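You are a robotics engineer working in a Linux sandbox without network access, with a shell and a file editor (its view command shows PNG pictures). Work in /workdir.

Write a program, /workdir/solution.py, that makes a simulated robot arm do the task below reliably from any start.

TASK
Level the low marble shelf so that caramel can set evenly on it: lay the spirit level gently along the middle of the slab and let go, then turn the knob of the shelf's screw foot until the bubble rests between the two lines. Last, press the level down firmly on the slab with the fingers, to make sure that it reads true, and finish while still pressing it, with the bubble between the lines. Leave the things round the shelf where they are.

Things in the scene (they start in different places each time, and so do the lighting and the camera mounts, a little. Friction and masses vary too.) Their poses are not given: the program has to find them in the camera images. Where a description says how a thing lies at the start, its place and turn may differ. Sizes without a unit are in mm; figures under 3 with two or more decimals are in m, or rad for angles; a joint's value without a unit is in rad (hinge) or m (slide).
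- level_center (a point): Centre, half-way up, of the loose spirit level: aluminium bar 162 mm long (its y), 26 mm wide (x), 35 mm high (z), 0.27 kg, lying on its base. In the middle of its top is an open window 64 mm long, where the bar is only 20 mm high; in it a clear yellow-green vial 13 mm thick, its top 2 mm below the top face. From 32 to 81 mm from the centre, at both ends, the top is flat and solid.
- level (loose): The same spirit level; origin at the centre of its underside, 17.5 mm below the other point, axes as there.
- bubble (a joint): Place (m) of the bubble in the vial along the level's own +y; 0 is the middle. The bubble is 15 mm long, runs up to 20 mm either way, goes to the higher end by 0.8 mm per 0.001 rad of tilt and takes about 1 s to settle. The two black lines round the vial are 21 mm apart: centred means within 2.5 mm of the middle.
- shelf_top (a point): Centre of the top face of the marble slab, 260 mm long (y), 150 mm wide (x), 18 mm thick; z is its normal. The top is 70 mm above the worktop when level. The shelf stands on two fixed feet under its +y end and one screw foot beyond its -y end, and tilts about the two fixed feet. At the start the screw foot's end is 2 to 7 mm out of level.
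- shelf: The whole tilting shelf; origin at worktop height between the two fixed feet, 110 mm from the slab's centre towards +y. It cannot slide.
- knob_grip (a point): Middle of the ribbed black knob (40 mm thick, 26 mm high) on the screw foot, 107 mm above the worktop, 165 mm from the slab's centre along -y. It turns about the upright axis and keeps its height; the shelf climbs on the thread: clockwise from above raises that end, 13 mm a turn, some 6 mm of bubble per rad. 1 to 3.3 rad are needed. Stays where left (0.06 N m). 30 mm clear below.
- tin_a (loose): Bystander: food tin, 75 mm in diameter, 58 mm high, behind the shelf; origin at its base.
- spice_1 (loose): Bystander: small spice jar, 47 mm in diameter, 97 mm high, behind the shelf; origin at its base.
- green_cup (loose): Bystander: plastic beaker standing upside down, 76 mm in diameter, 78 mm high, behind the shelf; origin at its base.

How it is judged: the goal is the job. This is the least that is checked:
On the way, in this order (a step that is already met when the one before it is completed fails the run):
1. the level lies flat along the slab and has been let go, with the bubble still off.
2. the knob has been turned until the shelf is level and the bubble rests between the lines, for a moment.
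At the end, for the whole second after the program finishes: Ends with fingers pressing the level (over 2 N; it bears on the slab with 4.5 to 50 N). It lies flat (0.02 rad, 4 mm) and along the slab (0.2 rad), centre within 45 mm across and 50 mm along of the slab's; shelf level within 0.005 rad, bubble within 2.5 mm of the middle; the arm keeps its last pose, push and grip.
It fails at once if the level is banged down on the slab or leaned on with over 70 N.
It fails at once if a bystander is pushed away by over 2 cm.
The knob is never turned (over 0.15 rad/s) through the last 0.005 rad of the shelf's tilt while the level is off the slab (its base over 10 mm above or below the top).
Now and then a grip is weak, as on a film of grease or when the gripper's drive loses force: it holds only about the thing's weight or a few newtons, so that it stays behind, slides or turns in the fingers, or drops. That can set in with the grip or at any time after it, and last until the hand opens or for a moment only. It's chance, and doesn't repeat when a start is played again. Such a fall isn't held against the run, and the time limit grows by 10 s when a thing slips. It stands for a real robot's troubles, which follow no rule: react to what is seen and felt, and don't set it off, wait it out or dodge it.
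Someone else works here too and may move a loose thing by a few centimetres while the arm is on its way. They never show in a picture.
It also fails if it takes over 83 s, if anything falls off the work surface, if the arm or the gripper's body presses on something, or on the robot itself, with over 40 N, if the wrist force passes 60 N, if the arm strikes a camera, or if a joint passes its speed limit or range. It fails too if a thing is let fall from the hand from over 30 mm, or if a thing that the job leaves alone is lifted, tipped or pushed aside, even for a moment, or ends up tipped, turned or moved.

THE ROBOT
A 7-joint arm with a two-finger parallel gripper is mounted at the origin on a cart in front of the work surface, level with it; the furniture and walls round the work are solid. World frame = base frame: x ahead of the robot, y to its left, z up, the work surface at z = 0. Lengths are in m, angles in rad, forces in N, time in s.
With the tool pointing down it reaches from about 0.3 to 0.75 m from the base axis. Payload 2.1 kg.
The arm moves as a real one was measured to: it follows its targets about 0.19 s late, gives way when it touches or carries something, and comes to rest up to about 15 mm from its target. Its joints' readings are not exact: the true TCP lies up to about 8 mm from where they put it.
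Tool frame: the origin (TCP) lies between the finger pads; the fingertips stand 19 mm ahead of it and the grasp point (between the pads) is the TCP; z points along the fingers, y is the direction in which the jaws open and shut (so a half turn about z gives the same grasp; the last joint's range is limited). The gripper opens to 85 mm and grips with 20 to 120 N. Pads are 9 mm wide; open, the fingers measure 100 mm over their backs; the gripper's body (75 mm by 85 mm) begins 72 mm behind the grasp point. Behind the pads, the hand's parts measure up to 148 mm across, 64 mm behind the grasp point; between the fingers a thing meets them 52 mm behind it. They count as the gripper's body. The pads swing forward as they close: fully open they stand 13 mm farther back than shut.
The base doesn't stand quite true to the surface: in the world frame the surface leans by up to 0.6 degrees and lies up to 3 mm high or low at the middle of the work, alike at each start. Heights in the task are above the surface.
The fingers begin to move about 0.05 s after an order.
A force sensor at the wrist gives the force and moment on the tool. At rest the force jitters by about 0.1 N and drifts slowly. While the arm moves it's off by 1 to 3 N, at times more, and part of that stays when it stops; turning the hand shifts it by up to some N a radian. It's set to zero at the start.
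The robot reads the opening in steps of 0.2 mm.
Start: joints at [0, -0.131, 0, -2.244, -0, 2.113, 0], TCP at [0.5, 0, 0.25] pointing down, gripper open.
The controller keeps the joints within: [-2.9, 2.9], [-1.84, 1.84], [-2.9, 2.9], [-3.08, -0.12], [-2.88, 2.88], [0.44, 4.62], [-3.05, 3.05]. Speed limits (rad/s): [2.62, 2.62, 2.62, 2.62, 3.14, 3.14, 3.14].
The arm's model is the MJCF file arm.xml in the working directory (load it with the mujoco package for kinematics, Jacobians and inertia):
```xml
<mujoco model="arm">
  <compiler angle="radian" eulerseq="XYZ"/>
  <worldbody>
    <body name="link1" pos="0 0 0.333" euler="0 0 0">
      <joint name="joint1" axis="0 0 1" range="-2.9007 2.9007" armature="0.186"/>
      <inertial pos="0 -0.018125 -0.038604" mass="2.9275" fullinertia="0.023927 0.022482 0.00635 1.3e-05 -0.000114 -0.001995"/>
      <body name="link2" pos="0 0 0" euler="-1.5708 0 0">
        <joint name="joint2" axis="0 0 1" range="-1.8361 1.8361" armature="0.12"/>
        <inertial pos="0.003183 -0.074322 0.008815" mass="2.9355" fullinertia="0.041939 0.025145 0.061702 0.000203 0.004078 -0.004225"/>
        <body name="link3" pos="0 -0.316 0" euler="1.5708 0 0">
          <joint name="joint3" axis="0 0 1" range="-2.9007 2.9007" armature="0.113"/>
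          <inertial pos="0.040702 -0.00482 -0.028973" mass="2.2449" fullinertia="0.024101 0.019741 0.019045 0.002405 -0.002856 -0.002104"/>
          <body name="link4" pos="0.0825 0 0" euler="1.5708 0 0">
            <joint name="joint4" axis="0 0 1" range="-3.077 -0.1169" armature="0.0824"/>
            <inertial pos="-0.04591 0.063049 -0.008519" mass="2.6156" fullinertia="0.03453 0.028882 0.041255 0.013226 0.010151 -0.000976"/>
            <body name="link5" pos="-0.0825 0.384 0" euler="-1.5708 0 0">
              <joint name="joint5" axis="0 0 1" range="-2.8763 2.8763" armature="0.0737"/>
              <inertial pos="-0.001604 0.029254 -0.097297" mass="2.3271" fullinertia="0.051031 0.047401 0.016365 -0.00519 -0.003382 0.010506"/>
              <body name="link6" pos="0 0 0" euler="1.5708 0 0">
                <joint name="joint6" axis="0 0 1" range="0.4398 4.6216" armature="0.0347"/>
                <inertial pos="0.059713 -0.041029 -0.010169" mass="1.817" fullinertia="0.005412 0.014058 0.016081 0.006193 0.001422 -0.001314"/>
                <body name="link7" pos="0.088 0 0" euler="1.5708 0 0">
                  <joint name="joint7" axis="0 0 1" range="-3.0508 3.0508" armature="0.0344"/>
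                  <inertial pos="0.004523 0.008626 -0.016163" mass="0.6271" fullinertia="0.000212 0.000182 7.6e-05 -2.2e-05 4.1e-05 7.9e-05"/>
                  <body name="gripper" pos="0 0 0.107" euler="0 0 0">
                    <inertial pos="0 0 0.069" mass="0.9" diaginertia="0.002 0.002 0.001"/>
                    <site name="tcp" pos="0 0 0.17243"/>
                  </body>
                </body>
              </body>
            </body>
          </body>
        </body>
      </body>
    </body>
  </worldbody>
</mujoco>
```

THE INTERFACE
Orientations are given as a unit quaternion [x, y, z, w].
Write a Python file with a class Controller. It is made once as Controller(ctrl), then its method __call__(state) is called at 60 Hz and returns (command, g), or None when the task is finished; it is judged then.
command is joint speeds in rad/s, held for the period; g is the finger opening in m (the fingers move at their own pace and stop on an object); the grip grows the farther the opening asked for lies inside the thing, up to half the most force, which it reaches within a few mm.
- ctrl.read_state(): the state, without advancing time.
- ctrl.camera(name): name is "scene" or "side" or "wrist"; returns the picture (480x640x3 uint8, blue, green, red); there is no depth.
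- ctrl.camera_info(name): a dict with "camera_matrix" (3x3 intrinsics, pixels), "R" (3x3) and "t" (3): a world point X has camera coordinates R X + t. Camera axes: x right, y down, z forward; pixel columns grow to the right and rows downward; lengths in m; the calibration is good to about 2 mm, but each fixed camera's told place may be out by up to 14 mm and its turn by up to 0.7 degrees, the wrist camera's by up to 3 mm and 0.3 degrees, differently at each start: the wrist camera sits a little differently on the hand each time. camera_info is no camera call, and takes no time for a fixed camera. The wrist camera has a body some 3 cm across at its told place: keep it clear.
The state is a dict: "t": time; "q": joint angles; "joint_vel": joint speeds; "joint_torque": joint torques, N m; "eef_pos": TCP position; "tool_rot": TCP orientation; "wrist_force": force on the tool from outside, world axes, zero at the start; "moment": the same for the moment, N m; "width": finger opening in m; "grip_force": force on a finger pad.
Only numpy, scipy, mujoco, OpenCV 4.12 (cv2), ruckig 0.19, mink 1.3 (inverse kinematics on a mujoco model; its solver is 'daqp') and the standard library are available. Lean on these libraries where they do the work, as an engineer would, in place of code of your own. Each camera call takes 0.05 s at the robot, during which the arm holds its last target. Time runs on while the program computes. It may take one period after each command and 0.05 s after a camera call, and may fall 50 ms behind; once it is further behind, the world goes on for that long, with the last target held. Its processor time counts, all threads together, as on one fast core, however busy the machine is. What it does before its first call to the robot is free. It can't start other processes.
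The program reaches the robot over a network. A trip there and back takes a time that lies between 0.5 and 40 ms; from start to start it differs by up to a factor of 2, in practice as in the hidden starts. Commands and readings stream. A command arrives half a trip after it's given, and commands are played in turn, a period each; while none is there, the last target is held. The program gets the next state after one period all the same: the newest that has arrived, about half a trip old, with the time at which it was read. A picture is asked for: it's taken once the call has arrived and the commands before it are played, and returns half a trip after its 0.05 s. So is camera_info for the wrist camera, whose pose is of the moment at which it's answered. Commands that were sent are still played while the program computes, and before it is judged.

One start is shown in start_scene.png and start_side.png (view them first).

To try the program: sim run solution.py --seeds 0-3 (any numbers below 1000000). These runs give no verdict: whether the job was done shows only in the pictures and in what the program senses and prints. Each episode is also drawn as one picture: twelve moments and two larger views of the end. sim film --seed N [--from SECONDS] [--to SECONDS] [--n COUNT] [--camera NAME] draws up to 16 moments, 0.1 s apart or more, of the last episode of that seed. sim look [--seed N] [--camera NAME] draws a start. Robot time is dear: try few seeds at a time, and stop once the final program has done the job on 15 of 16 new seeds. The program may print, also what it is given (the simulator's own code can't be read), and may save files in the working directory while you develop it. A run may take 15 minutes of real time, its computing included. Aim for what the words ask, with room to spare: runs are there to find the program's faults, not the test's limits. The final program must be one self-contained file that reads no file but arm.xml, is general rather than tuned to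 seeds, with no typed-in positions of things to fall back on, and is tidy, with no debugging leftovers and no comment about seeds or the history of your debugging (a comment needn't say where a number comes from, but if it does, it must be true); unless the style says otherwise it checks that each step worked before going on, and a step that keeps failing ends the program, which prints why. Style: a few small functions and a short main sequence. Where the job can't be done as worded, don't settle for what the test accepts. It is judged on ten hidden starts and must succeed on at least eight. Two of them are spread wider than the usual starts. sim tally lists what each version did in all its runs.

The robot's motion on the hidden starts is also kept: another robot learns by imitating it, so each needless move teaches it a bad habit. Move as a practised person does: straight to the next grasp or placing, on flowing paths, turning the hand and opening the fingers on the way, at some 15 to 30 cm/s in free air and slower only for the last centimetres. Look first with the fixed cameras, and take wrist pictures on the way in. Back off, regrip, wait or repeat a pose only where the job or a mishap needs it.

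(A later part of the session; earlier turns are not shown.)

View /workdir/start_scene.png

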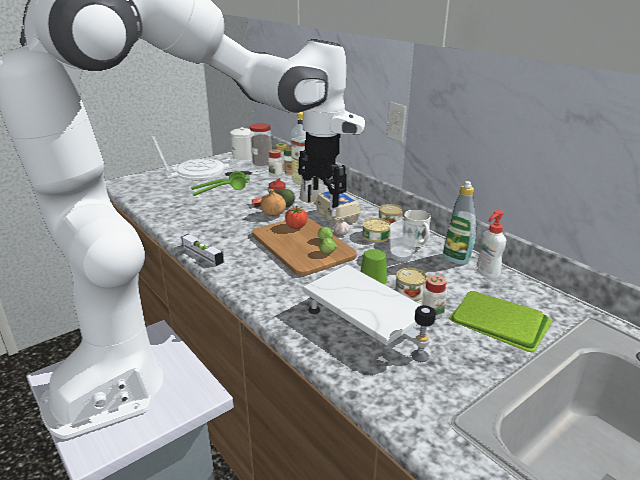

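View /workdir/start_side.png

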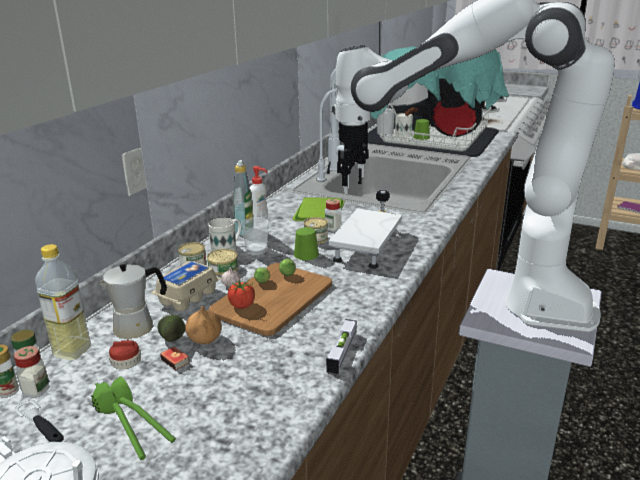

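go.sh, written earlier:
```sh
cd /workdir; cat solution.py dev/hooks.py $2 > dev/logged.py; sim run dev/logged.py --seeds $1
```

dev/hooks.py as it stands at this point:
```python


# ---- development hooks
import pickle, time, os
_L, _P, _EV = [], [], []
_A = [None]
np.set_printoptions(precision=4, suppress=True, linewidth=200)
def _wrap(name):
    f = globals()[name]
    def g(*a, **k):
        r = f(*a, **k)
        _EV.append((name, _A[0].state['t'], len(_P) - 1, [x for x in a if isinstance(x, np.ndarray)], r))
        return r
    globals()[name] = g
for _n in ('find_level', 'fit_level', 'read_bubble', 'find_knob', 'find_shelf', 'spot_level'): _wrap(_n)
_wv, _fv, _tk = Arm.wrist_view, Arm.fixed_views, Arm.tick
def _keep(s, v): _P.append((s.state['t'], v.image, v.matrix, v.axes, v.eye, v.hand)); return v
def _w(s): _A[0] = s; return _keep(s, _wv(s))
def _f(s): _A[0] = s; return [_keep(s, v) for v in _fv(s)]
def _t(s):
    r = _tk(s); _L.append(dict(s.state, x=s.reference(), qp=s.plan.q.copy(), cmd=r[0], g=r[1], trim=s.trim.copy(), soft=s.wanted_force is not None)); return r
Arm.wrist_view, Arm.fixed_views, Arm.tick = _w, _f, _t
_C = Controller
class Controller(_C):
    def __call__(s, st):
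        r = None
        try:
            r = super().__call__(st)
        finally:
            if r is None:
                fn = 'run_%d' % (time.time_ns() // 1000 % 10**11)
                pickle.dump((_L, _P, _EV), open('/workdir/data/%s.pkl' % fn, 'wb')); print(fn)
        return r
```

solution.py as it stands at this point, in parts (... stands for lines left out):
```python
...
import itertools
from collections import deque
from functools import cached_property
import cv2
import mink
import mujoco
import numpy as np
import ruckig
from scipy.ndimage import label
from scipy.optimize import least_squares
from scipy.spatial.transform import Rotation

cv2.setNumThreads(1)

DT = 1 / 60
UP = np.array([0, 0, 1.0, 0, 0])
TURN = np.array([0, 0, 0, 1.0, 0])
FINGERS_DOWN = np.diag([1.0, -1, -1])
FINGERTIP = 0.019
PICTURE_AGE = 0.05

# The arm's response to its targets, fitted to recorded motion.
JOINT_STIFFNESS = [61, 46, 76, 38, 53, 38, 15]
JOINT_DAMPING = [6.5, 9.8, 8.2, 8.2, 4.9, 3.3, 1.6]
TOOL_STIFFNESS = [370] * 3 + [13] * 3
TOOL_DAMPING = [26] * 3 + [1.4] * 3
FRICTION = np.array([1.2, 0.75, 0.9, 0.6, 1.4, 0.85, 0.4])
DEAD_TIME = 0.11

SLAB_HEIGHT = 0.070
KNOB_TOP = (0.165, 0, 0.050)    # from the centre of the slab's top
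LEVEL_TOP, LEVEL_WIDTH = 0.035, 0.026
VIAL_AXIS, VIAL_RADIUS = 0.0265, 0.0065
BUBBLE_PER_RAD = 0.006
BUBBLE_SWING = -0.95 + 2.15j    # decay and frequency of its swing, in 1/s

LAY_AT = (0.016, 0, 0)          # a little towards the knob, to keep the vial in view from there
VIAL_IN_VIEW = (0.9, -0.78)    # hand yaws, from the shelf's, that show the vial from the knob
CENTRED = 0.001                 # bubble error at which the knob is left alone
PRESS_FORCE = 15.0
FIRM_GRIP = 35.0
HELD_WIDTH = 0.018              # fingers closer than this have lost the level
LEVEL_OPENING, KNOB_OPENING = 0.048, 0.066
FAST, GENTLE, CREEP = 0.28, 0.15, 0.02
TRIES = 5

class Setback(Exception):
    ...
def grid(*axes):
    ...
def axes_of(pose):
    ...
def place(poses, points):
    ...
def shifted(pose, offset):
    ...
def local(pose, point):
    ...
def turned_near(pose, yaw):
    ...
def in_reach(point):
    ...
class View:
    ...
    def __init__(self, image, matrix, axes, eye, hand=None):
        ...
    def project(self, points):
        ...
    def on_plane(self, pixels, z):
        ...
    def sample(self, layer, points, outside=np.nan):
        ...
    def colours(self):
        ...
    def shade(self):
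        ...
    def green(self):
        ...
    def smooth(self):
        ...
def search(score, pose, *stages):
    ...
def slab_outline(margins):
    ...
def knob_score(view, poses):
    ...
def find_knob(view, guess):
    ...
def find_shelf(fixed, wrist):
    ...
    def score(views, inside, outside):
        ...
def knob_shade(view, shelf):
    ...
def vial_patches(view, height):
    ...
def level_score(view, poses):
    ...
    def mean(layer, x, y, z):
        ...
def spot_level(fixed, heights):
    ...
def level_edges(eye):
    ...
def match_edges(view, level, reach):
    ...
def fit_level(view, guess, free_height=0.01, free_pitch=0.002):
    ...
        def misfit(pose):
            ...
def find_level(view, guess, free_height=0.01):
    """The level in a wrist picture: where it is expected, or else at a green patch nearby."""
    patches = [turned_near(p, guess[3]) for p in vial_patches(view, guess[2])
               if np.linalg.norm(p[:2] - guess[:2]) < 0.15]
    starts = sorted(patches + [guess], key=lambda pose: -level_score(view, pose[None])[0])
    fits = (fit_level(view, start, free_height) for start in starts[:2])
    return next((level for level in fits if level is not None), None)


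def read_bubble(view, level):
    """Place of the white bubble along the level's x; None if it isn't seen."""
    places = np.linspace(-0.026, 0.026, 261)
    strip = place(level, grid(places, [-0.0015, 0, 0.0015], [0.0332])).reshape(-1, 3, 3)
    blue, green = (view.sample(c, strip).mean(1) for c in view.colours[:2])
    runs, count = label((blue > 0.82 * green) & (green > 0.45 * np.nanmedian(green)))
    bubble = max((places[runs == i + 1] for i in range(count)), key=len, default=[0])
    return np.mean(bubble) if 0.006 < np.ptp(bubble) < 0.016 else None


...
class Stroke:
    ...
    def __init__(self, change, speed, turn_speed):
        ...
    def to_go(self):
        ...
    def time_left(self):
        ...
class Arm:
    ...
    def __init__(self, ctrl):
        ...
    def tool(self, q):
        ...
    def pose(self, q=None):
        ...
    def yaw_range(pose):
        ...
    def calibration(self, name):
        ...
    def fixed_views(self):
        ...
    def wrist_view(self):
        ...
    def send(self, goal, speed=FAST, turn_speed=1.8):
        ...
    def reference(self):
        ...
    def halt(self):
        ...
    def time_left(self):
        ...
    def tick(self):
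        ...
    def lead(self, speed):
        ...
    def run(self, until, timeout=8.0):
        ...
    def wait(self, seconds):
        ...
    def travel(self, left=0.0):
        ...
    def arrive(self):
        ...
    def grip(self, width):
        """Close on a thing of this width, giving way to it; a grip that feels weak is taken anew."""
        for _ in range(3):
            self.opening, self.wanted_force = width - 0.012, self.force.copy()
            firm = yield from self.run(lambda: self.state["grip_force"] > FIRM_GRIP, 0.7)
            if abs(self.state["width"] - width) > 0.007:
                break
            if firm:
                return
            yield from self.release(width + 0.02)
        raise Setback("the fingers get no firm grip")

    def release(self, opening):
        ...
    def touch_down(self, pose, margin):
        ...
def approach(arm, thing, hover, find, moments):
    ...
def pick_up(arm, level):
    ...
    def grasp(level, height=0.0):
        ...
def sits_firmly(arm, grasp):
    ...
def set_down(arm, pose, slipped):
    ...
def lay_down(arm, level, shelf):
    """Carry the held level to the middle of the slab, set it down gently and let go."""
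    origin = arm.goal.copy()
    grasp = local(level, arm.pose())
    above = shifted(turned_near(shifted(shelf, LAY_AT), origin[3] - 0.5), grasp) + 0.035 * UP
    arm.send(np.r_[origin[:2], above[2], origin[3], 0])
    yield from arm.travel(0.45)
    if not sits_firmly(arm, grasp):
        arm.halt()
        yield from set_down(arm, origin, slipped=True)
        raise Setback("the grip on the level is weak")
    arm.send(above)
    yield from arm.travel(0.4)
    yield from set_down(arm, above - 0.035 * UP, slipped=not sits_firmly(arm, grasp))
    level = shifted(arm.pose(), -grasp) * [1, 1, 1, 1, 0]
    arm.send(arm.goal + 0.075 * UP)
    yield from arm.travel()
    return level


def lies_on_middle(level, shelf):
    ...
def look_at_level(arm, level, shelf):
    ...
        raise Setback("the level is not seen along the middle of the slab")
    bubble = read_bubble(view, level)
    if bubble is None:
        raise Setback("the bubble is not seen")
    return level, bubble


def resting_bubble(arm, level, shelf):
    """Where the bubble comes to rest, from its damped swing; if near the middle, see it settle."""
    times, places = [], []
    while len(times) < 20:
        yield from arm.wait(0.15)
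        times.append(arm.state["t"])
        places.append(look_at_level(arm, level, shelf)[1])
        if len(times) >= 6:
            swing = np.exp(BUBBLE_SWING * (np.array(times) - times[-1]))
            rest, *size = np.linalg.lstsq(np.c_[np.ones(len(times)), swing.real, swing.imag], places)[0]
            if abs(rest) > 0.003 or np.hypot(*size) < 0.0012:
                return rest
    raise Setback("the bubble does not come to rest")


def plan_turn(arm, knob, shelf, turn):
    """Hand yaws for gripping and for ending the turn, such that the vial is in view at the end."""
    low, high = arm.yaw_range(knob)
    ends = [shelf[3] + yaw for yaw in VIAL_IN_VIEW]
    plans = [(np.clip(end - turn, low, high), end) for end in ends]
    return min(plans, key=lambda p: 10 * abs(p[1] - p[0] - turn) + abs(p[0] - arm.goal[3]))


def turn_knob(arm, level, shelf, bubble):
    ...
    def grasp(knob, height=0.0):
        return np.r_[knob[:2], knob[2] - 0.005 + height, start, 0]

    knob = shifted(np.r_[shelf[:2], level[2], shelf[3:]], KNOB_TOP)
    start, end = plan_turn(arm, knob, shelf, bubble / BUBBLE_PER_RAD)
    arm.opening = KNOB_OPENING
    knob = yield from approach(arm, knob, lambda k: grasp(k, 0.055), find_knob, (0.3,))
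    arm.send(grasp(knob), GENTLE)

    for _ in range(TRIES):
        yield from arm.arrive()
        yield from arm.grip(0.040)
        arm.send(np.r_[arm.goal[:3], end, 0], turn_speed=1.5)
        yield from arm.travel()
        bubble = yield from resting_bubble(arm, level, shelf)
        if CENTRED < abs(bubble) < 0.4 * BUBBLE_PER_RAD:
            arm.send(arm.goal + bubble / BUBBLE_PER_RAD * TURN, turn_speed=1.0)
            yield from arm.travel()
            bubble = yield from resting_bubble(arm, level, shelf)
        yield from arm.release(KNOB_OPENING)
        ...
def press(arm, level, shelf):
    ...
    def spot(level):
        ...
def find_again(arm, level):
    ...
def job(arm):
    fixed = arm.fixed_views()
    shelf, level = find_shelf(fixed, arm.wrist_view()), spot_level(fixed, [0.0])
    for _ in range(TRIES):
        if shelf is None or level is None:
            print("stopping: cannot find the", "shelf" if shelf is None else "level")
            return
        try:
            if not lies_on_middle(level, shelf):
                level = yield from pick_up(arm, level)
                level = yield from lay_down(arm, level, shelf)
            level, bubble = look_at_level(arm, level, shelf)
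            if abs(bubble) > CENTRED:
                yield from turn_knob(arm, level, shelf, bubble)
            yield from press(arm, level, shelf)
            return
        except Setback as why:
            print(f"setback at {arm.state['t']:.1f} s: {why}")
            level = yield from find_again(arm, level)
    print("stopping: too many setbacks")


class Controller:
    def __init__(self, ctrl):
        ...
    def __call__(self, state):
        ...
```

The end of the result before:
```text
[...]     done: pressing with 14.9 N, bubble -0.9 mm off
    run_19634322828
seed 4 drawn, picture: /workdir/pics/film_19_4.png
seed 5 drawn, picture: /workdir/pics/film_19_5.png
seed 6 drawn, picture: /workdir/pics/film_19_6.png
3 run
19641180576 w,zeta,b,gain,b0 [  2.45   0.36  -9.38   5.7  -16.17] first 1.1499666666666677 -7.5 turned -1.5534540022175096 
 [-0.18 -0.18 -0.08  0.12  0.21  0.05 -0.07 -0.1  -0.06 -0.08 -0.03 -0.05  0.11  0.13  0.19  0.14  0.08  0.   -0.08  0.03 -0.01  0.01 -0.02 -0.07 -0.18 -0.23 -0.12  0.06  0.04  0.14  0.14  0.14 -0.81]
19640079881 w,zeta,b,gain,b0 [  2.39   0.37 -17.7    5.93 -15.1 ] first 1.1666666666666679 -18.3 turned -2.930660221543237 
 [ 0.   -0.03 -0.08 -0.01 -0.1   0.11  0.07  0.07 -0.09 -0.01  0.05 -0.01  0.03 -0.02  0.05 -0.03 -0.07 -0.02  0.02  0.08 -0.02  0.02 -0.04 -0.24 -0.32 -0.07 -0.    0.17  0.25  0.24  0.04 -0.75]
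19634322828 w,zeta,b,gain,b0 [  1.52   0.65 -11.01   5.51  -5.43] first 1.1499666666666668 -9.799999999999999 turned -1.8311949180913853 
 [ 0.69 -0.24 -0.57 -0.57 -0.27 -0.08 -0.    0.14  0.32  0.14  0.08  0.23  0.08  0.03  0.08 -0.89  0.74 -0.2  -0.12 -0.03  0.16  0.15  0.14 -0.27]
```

```bash
cd /workdir; python dev/show.py 19641180576 | grep bubble | awk '{printf "%s:%s ",$1,$4}'; echo;  python dev/show.py 19640079881 | grep bubble | awk '{printf "%s:%s ",$1,$4}'; echo; python dev/show.py 19634322828 21 37 | awk '$3!="find_level" || $1>11'
```

View /workdir/pics/w.png

View /workdir/pics/film_19_5.png

```text
8.26:-7.5 8.46:-7.2 8.67:-7.5 8.87:-8.2 9.07:-8.9 9.27:-9.3 9.47:-9.6 9.67:-9.8 9.88:-9.9 10.07:-9.8 10.28:-9.7 10.47:-9.5 10.68:-9.5 10.88:-9.4 11.07:-9.4 14.57:-2.5 14.73:-1.0 14.88:0.1 15.03:0.9 15.20:1.2 15.35:1.3 15.51:1.1 15.66:0.8 15.82:0.4 15.97:0.1 17.24:-0.5 18.93:-0.4 19.07:-0.6 19.23:-0.6 19.38:-0.7 19.53:-0.7 19.68:-0.7 
8.03:-18.3 8.24:-18.4 8.44:-18.3 8.64:-18.2 8.84:-17.9 9.04:-17.9 9.24:-17.7 9.44:-17.6 9.65:-17.4 9.85:-17.5 10.05:-17.6 10.25:-17.6 10.45:-17.7 10.65:-17.7 10.86:-17.8 16.57:-0.9 16.73:0.2 16.88:0.9 17.02:1.3 17.18:1.4 17.33:1.4 17.48:1.1 17.63:0.8 17.78:0.6 19.05:-0.3 20.65:-0.2 20.80:-0.3 20.96:-0.5 21.11:-0.6 21.26:-0.6 21.41:-0.4 
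0.00 2 find_shelf [ 0.4795 -0.1355  0.07   -1.5916 -0.    ]
0.00 2 spot_level [0.4036 0.2873 0.     0.7059 0.    ]
3.52 6 fit_level [ 0.4059  0.2812  0.0228  0.7399 -0.0028]
5.26 7 fit_level [ 0.4673 -0.0876  0.0993  1.4388 -0.0002]
7.56 8 read_bubble -9.8
7.76 9 read_bubble -9.5
7.96 10 read_bubble -9.7
8.16 11 read_bubble -10.1
8.36 12 read_bubble -10.7
8.57 13 read_bubble -11.1
8.77 14 read_bubble -11.3
8.97 15 read_bubble -11.5
9.17 16 read_bubble -11.7
9.37 17 read_bubble -11.5
9.57 18 read_bubble -11.4
9.77 19 read_bubble -11.5
9.97 20 read_bubble -11.3
10.17 21 read_bubble -11.2
10.37 22 read_bubble -11.2
11.18 23 find_knob [ 0.4634 -0.3012  0.1187 -1.5916  0.    ]
14.07 24 find_level None
15.28 25 fit_level [ 0.4764 -0.1517  0.0655  1.5535  0.0044]
15.28 26 find_level [ 0.4766 -0.1514  0.0652 -1.5872 -0.0001]
15.28 26 read_bubble -0.2
16.07 27 find_level [ 0.4792 -0.151   0.0676 -1.5865 -0.0004]
16.07 27 read_bubble -1.1
17.93 28 find_level [ 0.4834 -0.1524  0.0685 -1.5554 -0.0012]
17.93 28 read_bubble -0.7
18.07 29 find_level [ 0.4837 -0.1524  0.0682 -1.5566 -0.0009]
18.07 29 read_bubble -0.8
18.23 30 find_level [ 0.4836 -0.1524  0.0682 -1.5593 -0.0008]
18.23 30 read_bubble -0.9
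18.38 31 find_level [ 0.4836 -0.1526  0.0685 -1.5566 -0.0012]
18.38 31 read_bubble -1.1
18.53 32 find_level [ 0.4835 -0.1524  0.0681 -1.5574 -0.0009]
18.53 32 read_bubble -1.1
18.68 33 find_level [ 0.4835 -0.1525  0.0684 -1.5583 -0.0011]
18.68 33 read_bubble -1.1
```

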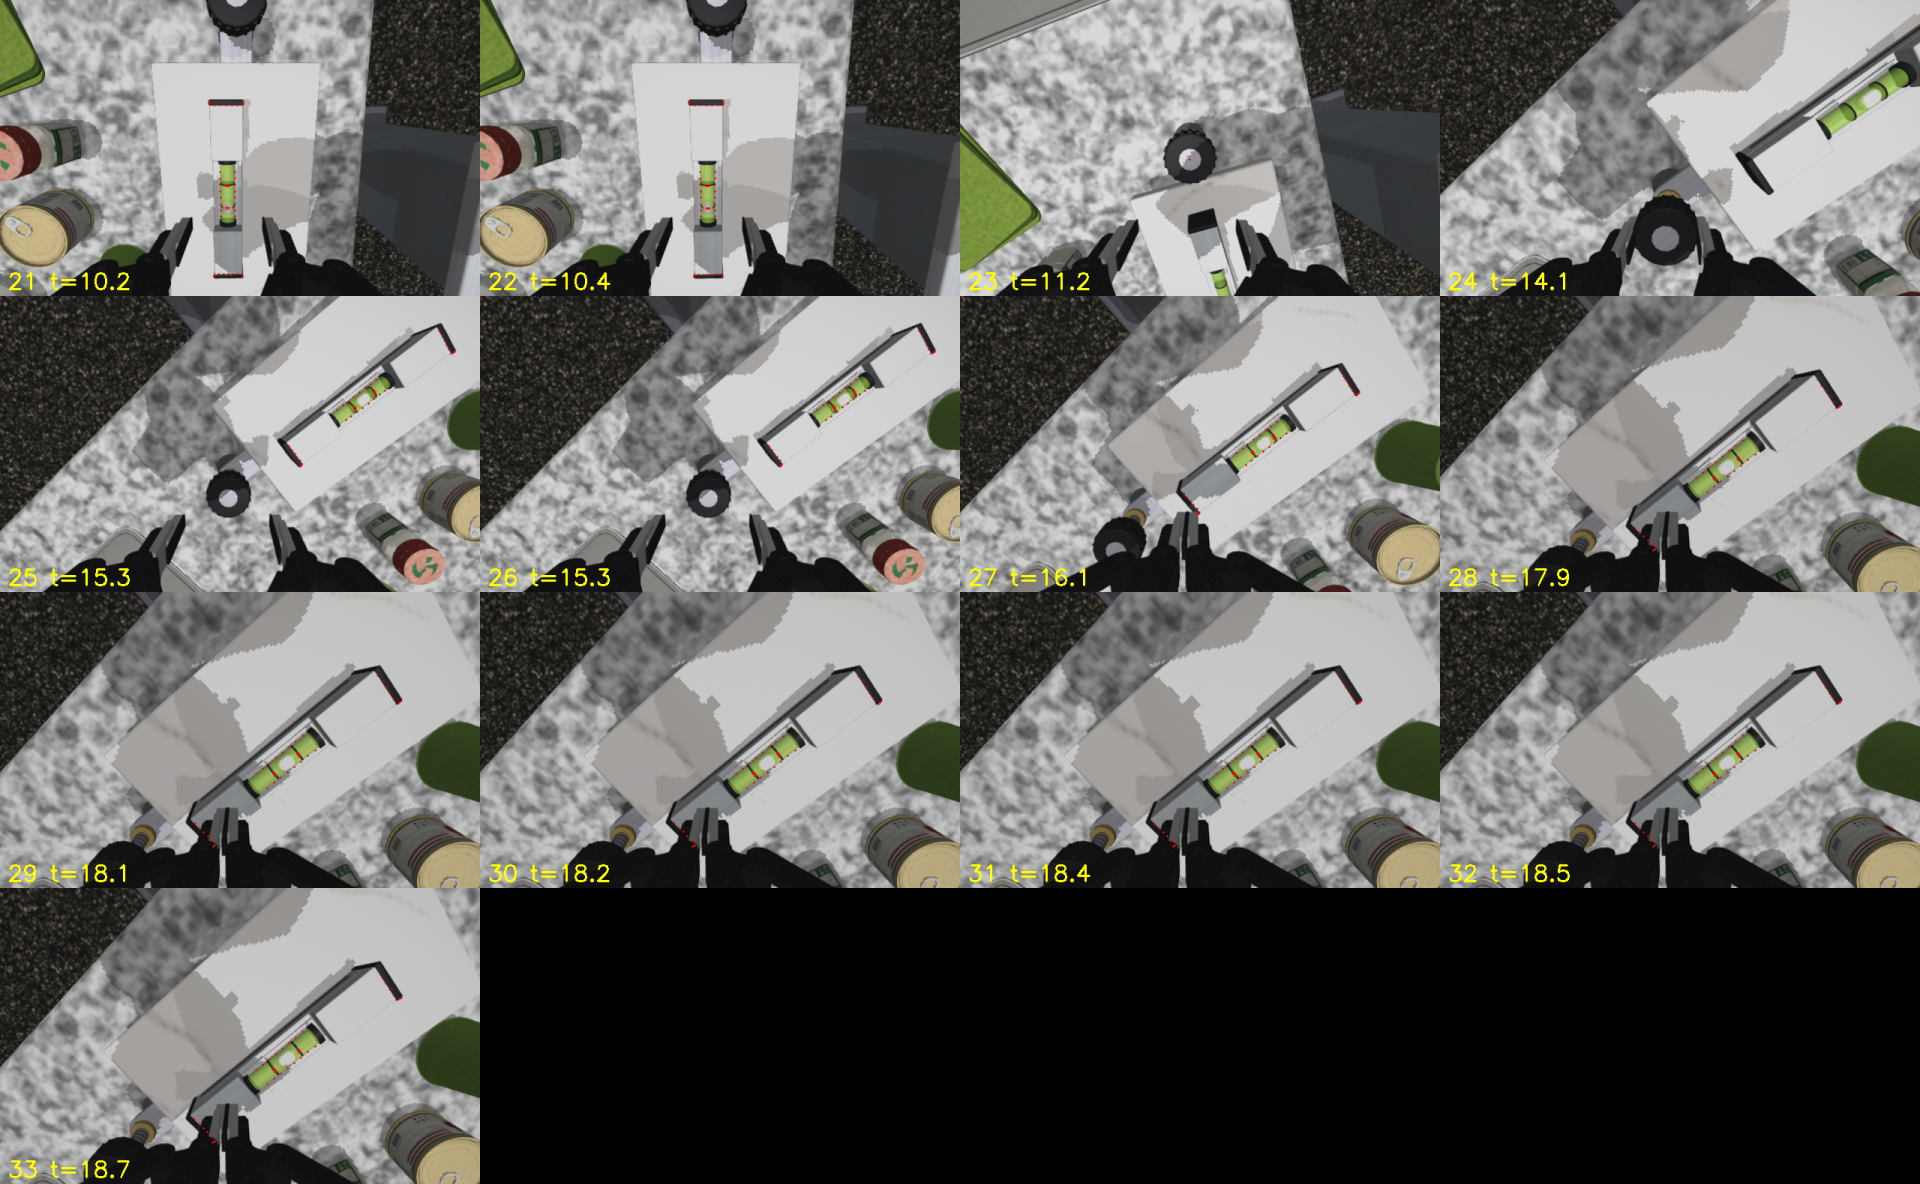

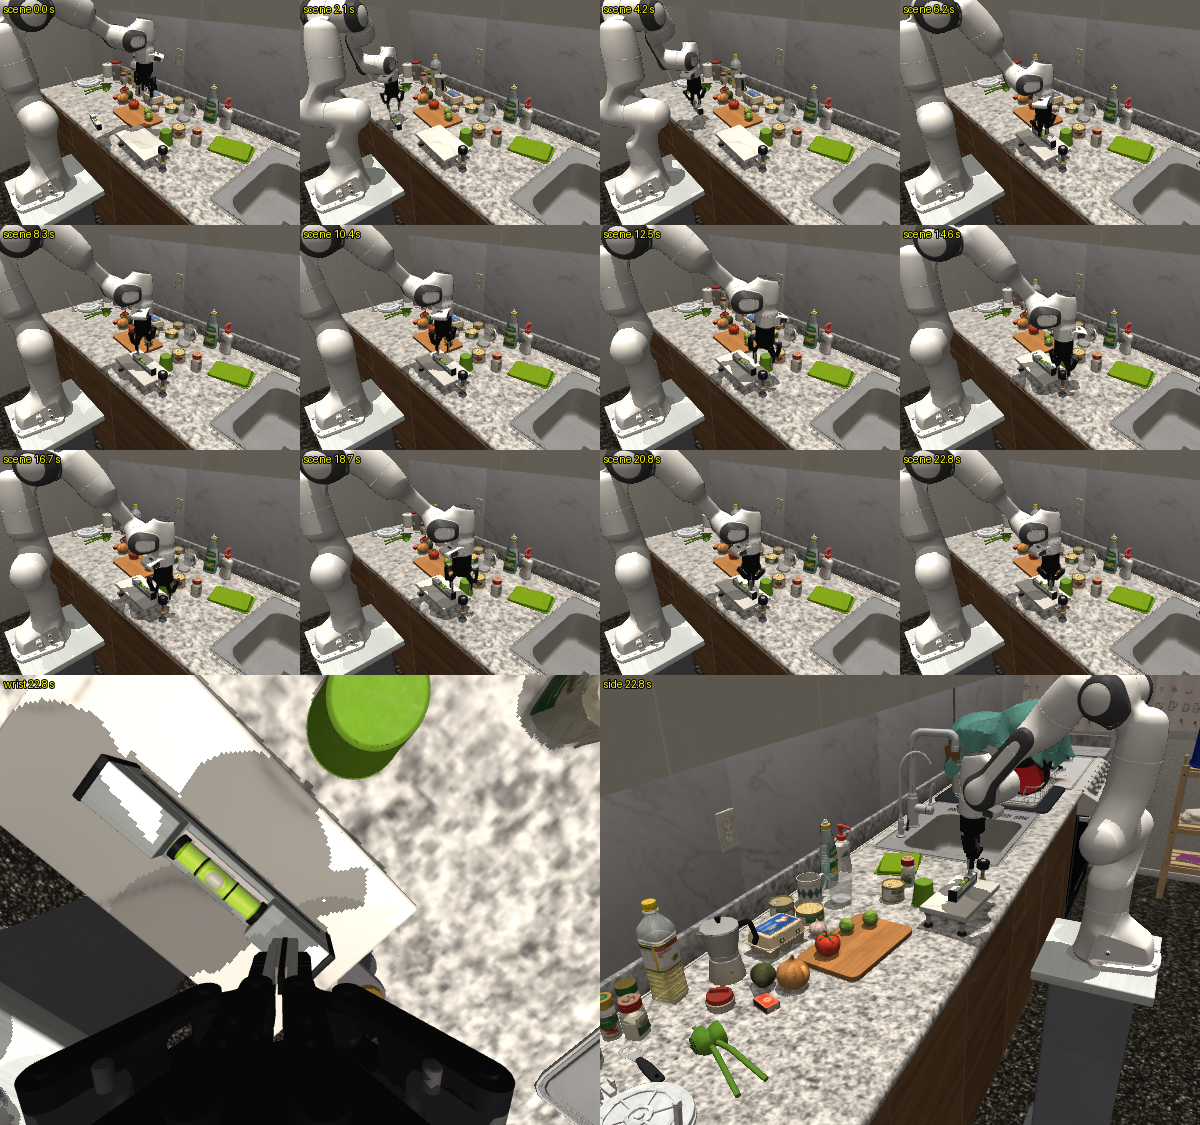

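```bash
cd /workdir; cat > dev/t6.py <<'E'
import sys; sys.path[:0]=['.','dev']
from solution import *
import pickle,glob
np.set_printoptions(precision=4,suppress=True,linewidth=220)
log,pics,ev=pickle.load(open('data/run_19634322828.pkl','rb'))
v=View(*pics[24][1:]); g=[e for e in ev if e[2]==24 and e[0]=='find_level'][0][3][0]; print(g,v.hand)
for p in vial_patches(v,g[2]): print('patch',p,level_score(v,p[None]),fit_level(v,p,.002),fit_level(v,p,.01))
print(level_score(v,g[None]),fit_level(v,g,.002),fit_level(v,g,.01))
for k in (22,23,24,25,26,27): 
    v2=View(*pics[k][1:]); print(k,v2.hand,find_knob(v2,np.array([.47,-.3,.118,0,0])))
im=v.image.copy()
for u in v.project(place(g,level_edges(local(g,v.eye))[0])): cv2.circle(im,tuple(int(round(x)) for x in u),1,(0,0,255),-1)
cv2.imwrite('pics/a.png',cv2.resize(im,None,fx=2,fy=2))
E
python dev/t6.py; python dev/show.py 19634322828 >/dev/null
```

View /workdir/pics/a.png

View /workdir/pics/p.png

```text
[ 0.4798 -0.1537  0.0687 -1.5931  0.0001] [ 0.4633 -0.2987  0.1137 -0.6583  0.0069]
patch [ 0.5989 -0.2058  0.0687  1.0419  0.    ] [0.] None None
patch [ 0.5795 -0.1635  0.0687  2.4308  0.    ] [0.] None None
patch [ 0.4753 -0.1494  0.0687  1.5457  0.    ] [0.] [ 0.4764 -0.1493  0.0664  1.5564  0.    ] [ 0.4765 -0.1492  0.0662  1.5554 -0.    ]
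[0.] [ 0.4764 -0.1492  0.0663 -1.5863  0.0001] [ 0.4764 -0.1493  0.0664 -1.5867  0.0001]
22 [ 0.4792 -0.1519  0.1653  1.5498 -0.0001] None
23 [ 0.4776 -0.2655  0.1661  1.2683 -0.0031] [ 0.4633 -0.3007  0.118   0.      0.    ]
24 [ 0.4633 -0.2987  0.1137 -0.6583  0.0069] [ 0.4654 -0.2986  0.118   0.      0.    ]
25 [ 0.4593 -0.2962  0.1909 -0.6933 -0.0048] [ 0.4647 -0.3007  0.118   0.      0.    ]
26 [ 0.4594 -0.296   0.1909 -0.6939 -0.0048] [ 0.4647 -0.3007  0.118   0.      0.    ]
27 [ 0.4744 -0.2271  0.1614 -0.6979  0.0089] None
```

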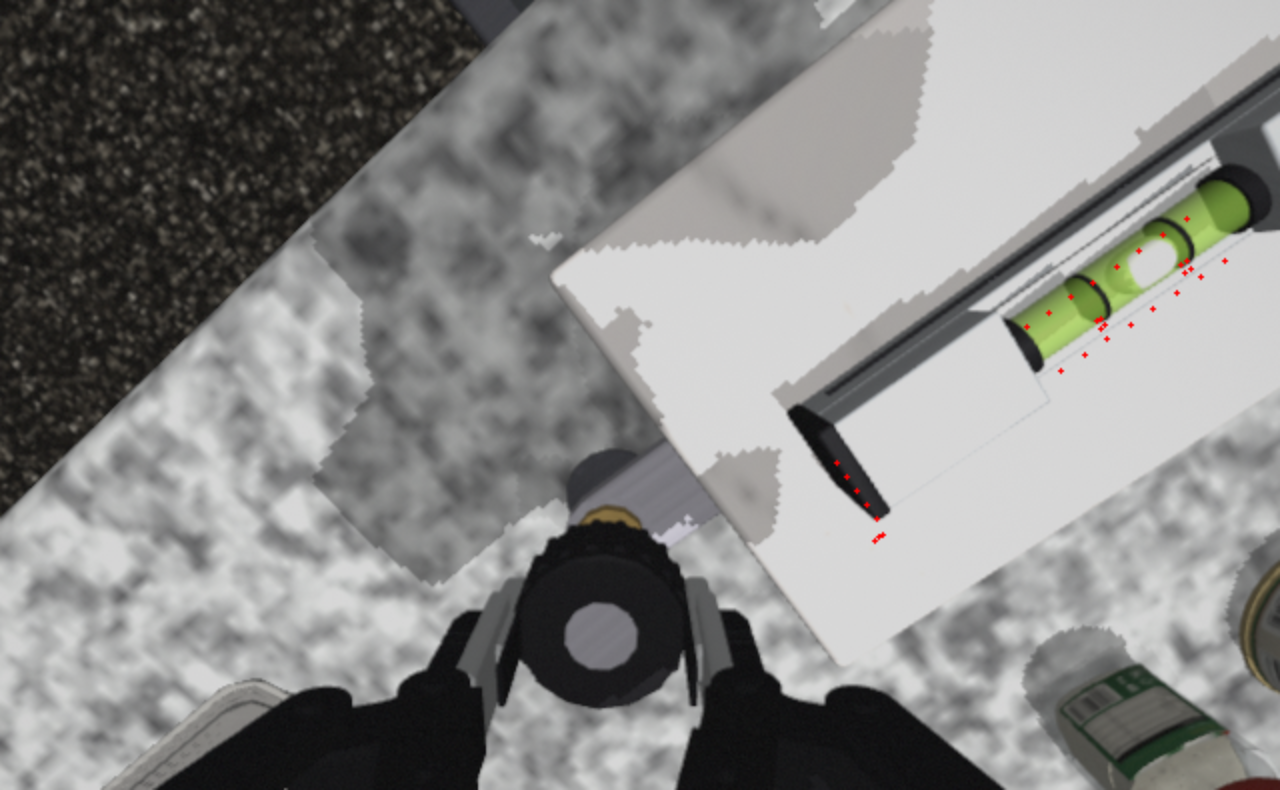

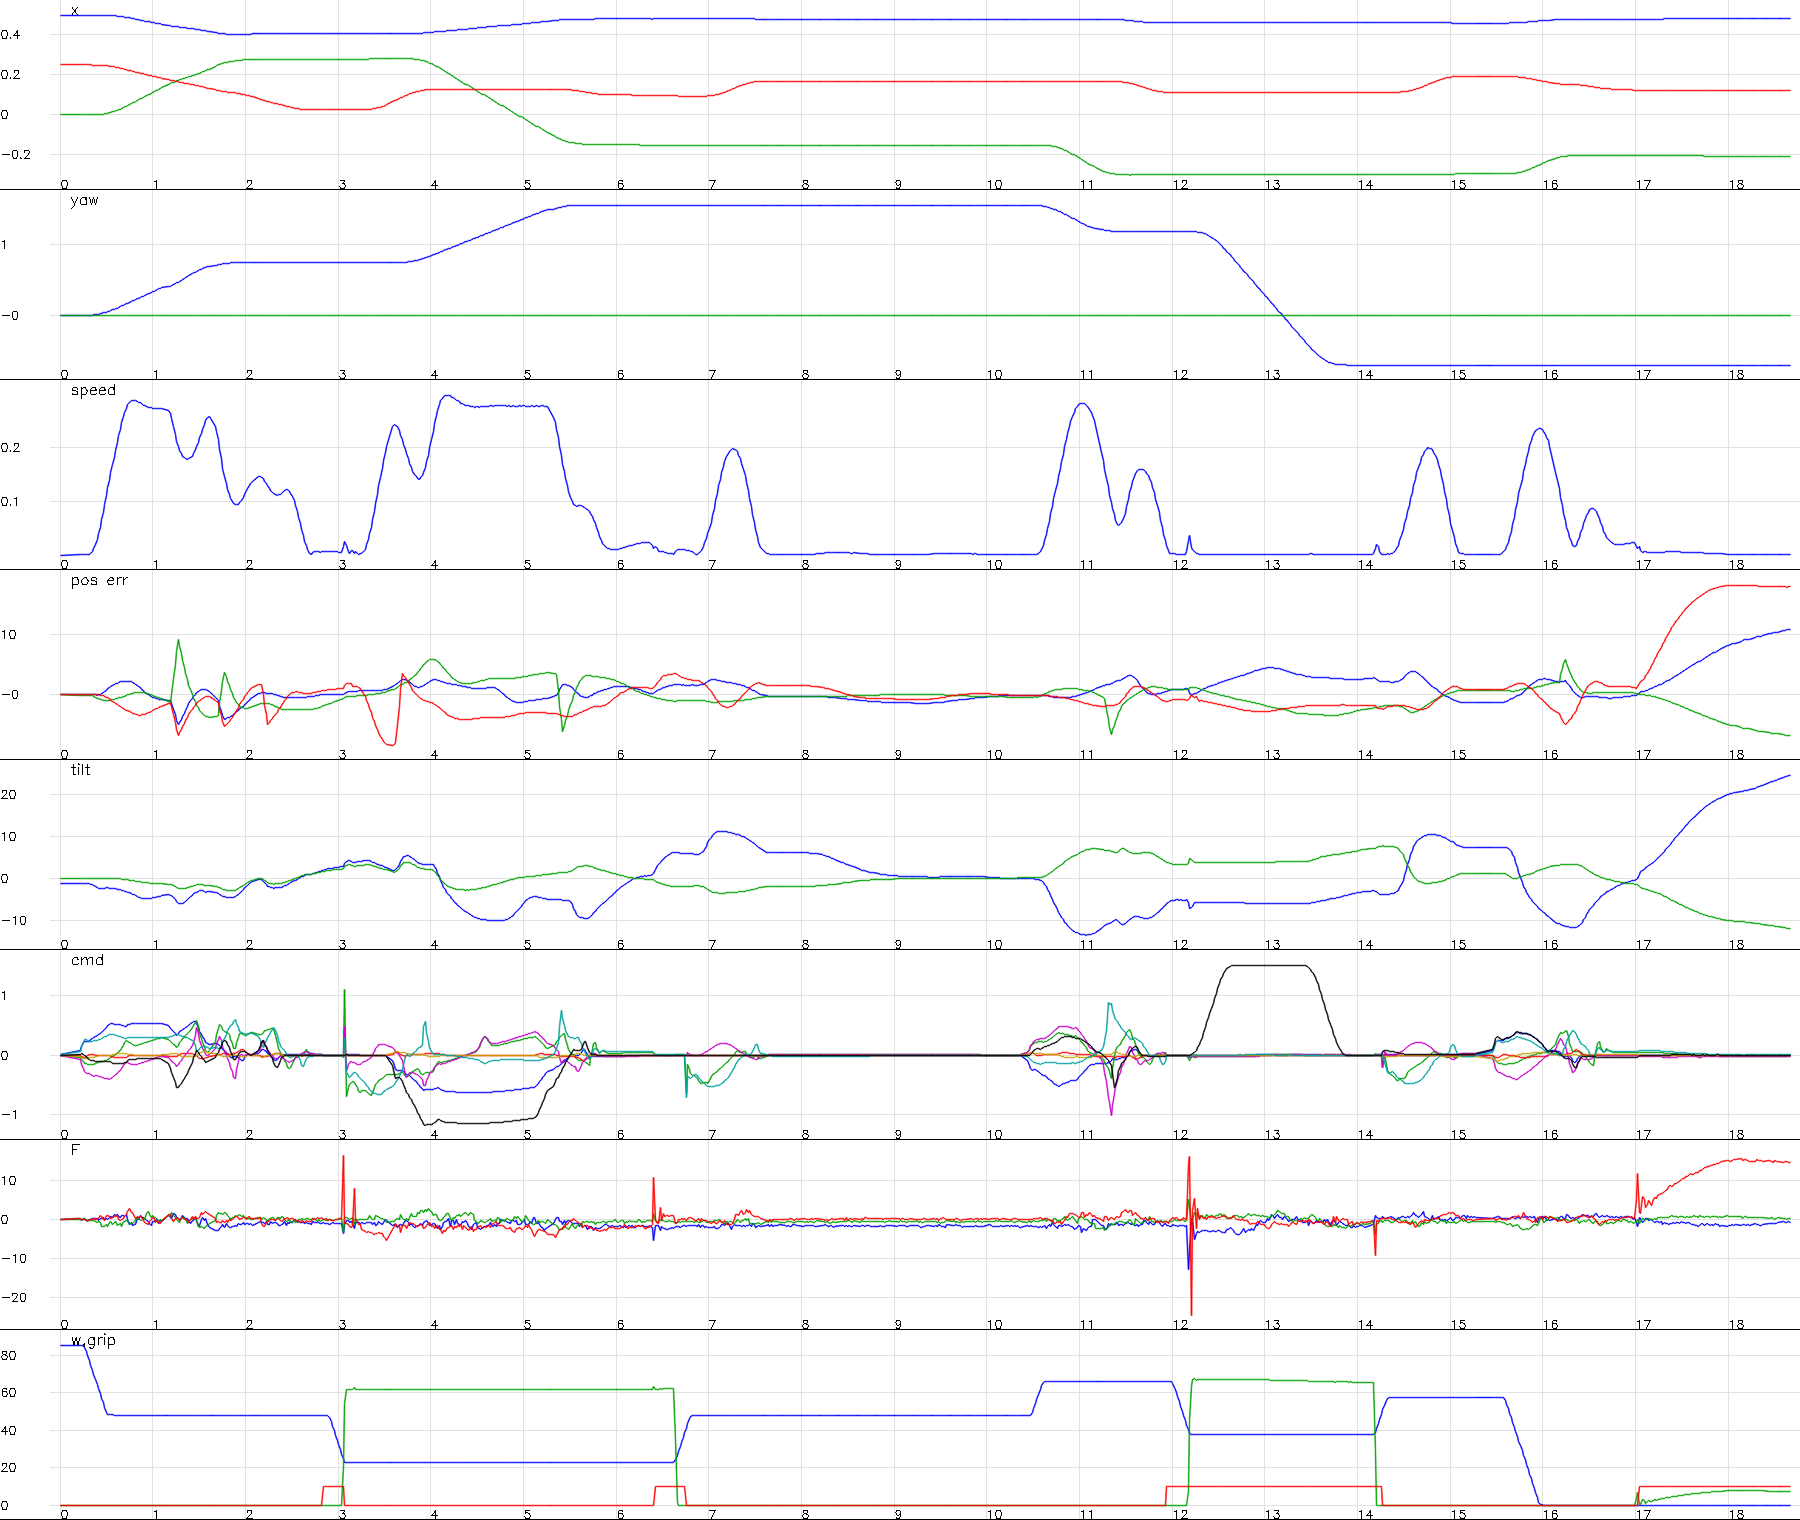

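```bash
cd /workdir; python - <<'E'
s=open('solution.py').read()
def R(a,b,n=1):
    global s
    assert a in s,a
    s=s.replace(a,b)
def between(a,b,new):
    global s
    i=s.index(a); j=s.index(b,i); s=s[:i]+new+s[j:]
R("-0.95 + 2.15j","-0.89 + 2.24j")
between("    patches = [turned_near(p, guess[3])","def read_bubble",'''    patches = [turned_near(patch, guess[3]) for patch in vial_patches(view, guess[2])]
    patches.sort(key=lambda patch: np.linalg.norm(patch[:2] - guess[:2]))
    starts = [patch for patch in patches[:2] if np.linalg.norm(patch[:2] - guess[:2]) < 0.12]
    agreed = bool(starts) and np.linalg.norm(starts[0][:2] - guess[:2]) < 0.004
    starts.insert(0 if agreed else 1, guess)
    fits = (fit_level(view, start, free_height) for start in starts)
    return next((level for level in fits if level is not None), None)


''')
between("def resting_bubble","def plan_turn",'''def watch_bubble(arm, level, shelf, settle):
    """Work out from the bubble's damped swing where it will rest; gives the level and that place.

    With settle, a bubble near the middle is watched until its swing has died down.
    """
    times, places = [], []
    for _ in range(15):
        level, bubble = look_at_level(arm, level, shelf)
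        times.append(arm.state["t"])
        places.append(bubble)
        if len(times) >= 3 + settle:
            swing = np.exp(BUBBLE_SWING * (np.array(times) - times[-1]))
            rest, *size = np.linalg.lstsq(np.c_[np.ones(len(times)), swing.real, swing.imag], places)[0]
            if not settle or abs(rest) > 0.003 or np.hypot(*size) < 0.0012:
                return level, np.clip(rest, -BUBBLE_TRAVEL, BUBBLE_TRAVEL)
        yield from arm.wait(0.3)
    raise Setback("the bubble does not come to rest")


''')
R("BUBBLE_PER_RAD = 0.006\n","BUBBLE_PER_RAD, BUBBLE_TRAVEL = 0.006, 0.020\n")
between("        arm.send(np.r_[arm.goal[:3], end, 0]","        yield from arm.release(KNOB",'''        yaw = end
        for _ in range(3):
            arm.send(np.r_[arm.goal[:3], yaw, 0], turn_speed=1.5)
            yield from arm.travel()
            yield from arm.wait(0.2)
            _, bubble = yield from watch_bubble(arm, level, shelf, settle=True)
            yaw += bubble / BUBBLE_PER_RAD
            if abs(bubble) <= CENTRED or abs(yaw - end) > 0.45:
                break
''')
R("bubble = yield from resting_bubble(arm, level, shelf)","_, bubble = yield from watch_bubble(arm, level, shelf, settle=True)")
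R("            level, bubble = look_at_level(arm, level, shelf)\n            if abs","            level, bubble = yield from watch_bubble(arm, level, shelf, settle=False)\n            if abs")
R("""    arm.send(arm.goal + 0.075 * UP)
    yield from arm.travel()
""","""    arm.send(arm.goal + 0.075 * UP)
""")
R("TURN = np.array([0, 0, 0, 1.0, 0])\n","")
R("PRESS_FORCE = 15.0","PRESS_FORCE = 14.0")
open('solution.py','w').write(s)
E
cat > dev/sum.py <<'E'
import sys; sys.path[:0]=['.','dev']
from solution import *
import pickle,re
np.set_printoptions(precision=1,suppress=True,linewidth=220)
txt=open('out.txt').read()
for seed,fn in re.findall(r'seed (\d+): .*?(run_\d+)',txt,re.S):
    log,pics,ev=pickle.load(open('data/%s.pkl'%fn,'rb')); A={k:np.array([l[k] for l in log]) for k in log[0]}; t=A['t']
    S=[e[4] for e in ev if e[0]=='find_shelf'][0]; K=[e[4] for e in ev if e[0]=='find_knob' and e[4] is not None]; L=[e[4] for e in ev if e[0]=='find_level' and e[4] is not None]
    on=np.nonzero(np.diff(A['soft']*1)>0)[0]; vz=[(A['eef_pos'][i-8,2]-A['eef_pos'][i-2,2])/(t[i-2]-t[i-8])*1e3 for i in on]
    print(seed,fn[-6:],'knob-shelf',local(S,K[0])*1e3 if K else None,'level-shelf',local(S,L[-1])*1e3,'%.3f'%(turned_near(L[-1],S[3])[3]-S[3]),'vz',np.array(vz),'Fend',A['wrist_force'][-1],'q7 %.2f %.2f'%(A['q'][:,6].min(),A['q'][:,6].max()),'misses',[(e[0],e[2]) for e in ev if e[4] is None and e[0]!='fit_level'])
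    print('    ',' '.join('%.1f'%(e[4]*1e3) for e in ev if e[0]=='read_bubble' and e[4] is not None))
E
sh dev/go.sh 7-14 | grep -v drawn | tee out.txt; python dev/sum.py
```

```text
seed 7: ran (18.93 s, 0.15 s of it while the program computed)
  peaks (forces smoothed over 0.04 s; joint_speed as a share of its limit): {'wrist_N': 15.49, 'joint_speed': 0.56}
  printed:
    done: pressing with 15.3 N, bubble -0.2 mm off
    run_19838888387
seed 8: ran (18.94 s, 0.09 s of it while the program computed)
  peaks (forces smoothed over 0.04 s; joint_speed as a share of its limit): {'wrist_N': 15.65, 'joint_speed': 0.64}; upsets: ['level was moved 16 mm at 1.1 s']
  printed:
    done: pressing with 14.9 N, bubble -0.3 mm off
    run_19849093584
seed 9: ran (19.27 s, 0.08 s of it while the program computed)
  peaks (forces smoothed over 0.04 s; joint_speed as a share of its limit): {'wrist_N': 15.25, 'joint_speed': 0.64}; upsets: ['level was moved 22 mm at 1.4 s']
  printed:
    done: pressing with 14.0 N, bubble -0.7 mm off
    run_19855964868
seed 10: ran (18.62 s, 0.21 s of it while the program computed)
  peaks (forces smoothed over 0.04 s; joint_speed as a share of its limit): {'wrist_N': 15.21, 'joint_speed': 0.64}
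  printed:
    done: pressing with 15.1 N, bubble -0.2 mm off
    run_19826837374
seed 11: ran (19.9 s, 0.05 s of it while the program computed)
  peaks (forces smoothed over 0.04 s; joint_speed as a share of its limit): {'wrist_N': 15.3, 'joint_speed': 0.55}
  printed:
    done: pressing with 14.0 N, bubble +0.6 mm off
    run_19930692028
seed 12: ran (18.6 s, 0.07 s of it while the program computed)
  peaks (forces smoothed over 0.04 s; joint_speed as a share of its limit): {'wrist_N': 14.67, 'joint_speed': 0.66}
  printed:
    done: pressing with 13.7 N, bubble -0.8 mm off
    run_19926541273
seed 13: ran (17.72 s)
  peaks (forces smoothed over 0.04 s; joint_speed as a share of its limit): {'wrist_N': 14.11, 'joint_speed': 0.67}; upsets: ['level was moved 32 mm at 1.0 s']
  printed:
    done: pressing with 13.5 N, bubble +0.8 mm off
    run_19940946258
seed 14: ran (18.65 s, 0.1 s of it while the program computed)
  peaks (forces smoothed over 0.04 s; joint_speed as a share of its limit): {'wrist_N': 15.62, 'joint_speed': 0.67}
  printed:
    done: pressing with 14.2 N, bubble -1.0 mm off
    run_19946939902
8 run
7 888387 knob-shelf [160.9 -13.9  46.2] level-shelf [19.   1.5 -3.6] 0.014 vz [-1.2 24.3 -0.  18.3] Fend [-3.1 -0.3 15.5] q7 -0.00 1.72 misses []
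     2.1 -2.0 -7.2 -1.6 0.7 1.7 1.4 0.7 0.1 -0.2 -0.2 -0.6 -0.8 -0.6
8 093584 knob-shelf [165.5  -2.4  46.3] level-shelf [17.2  2.7 -3.2] 0.016 vz [18.2 22.4 -0.  18.4] Fend [-1.1  4.3 14.8] q7 -1.14 1.92 misses []
     -3.5 -10.5 -17.2 -0.5 1.1 1.6 1.2 0.5 -0.2 -0.0 -0.3 -0.5 -0.5
9 964868 knob-shelf [163.4  -6.5  46.4] level-shelf [16.5  0.9 -2.9] 0.021 vz [79.9 23.3 95.8 20.8] Fend [-3.4  0.1 13.8] q7 -1.15 2.26 misses []
     -16.0 -17.1 -17.9 -1.0 0.7 1.1 0.5 -0.1 -0.8 -0.5 -0.7 -0.8 -0.8
10 837374 knob-shelf [164.8 -14.4  43.4] level-shelf [16.   0.2 -5.3] 0.025 vz [-2.4 22.1 95.5 15.3] Fend [-0.6  1.3 14.6] q7 -0.61 1.90 misses []
     -0.9 -7.6 -14.0 -0.6 1.1 1.7 1.1 0.4 -0.3 -0.2 -0.4 -0.6 -0.4
11 692028 knob-shelf [172.9 -12.2  44.8] level-shelf [19.4  5.6 -4.7] 0.030 vz [77.6 23.5  0.1 20.7] Fend [-1.8  0.4 14. ] q7 -2.82 0.26 misses [('find_level', 3), ('find_level', 4)]
     -18.9 -17.6 -16.7 0.3 1.9 2.3 1.8 1.1 0.2 0.8 0.6 0.5 0.5
12 541273 knob-shelf [165.8  -7.5  48. ] level-shelf [16.8  0.7 -1.5] 0.019 vz [-1.  24.5 95.2 21.7] Fend [-1.2  1.2 13.6] q7 -0.09 2.15 misses []
     -10.9 -10.7 -10.8 -1.7 0.5 1.2 0.8 0.1 -0.5 -0.8 -0.5 -0.7 -0.9 -0.9
13 946258 knob-shelf [167.8  -8.1  48.2] level-shelf [17.3  2.1 -1.5] 0.021 vz [81.4 25.  93.8 20.5] Fend [ 0.5  1.1 13. ] q7 -0.00 2.40 misses []
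     -13.5 -10.6 -8.8 -0.3 1.8 2.7 2.3 1.7 1.0 0.8 0.8 0.7 0.7 0.7
14 939902 knob-shelf [166.   -5.9  44.8] level-shelf [16.9  2.  -3.4] 0.031 vz [-1.8 23.2 95.  16.9] Fend [-0.7  1.7 14.3] q7 -0.00 2.18 misses []
     -5.7 -7.8 -9.8 -2.2 -0.0 0.9 0.6 -0.1 -0.7 -0.8 -0.8 -1.0 -1.1 -1.1
```

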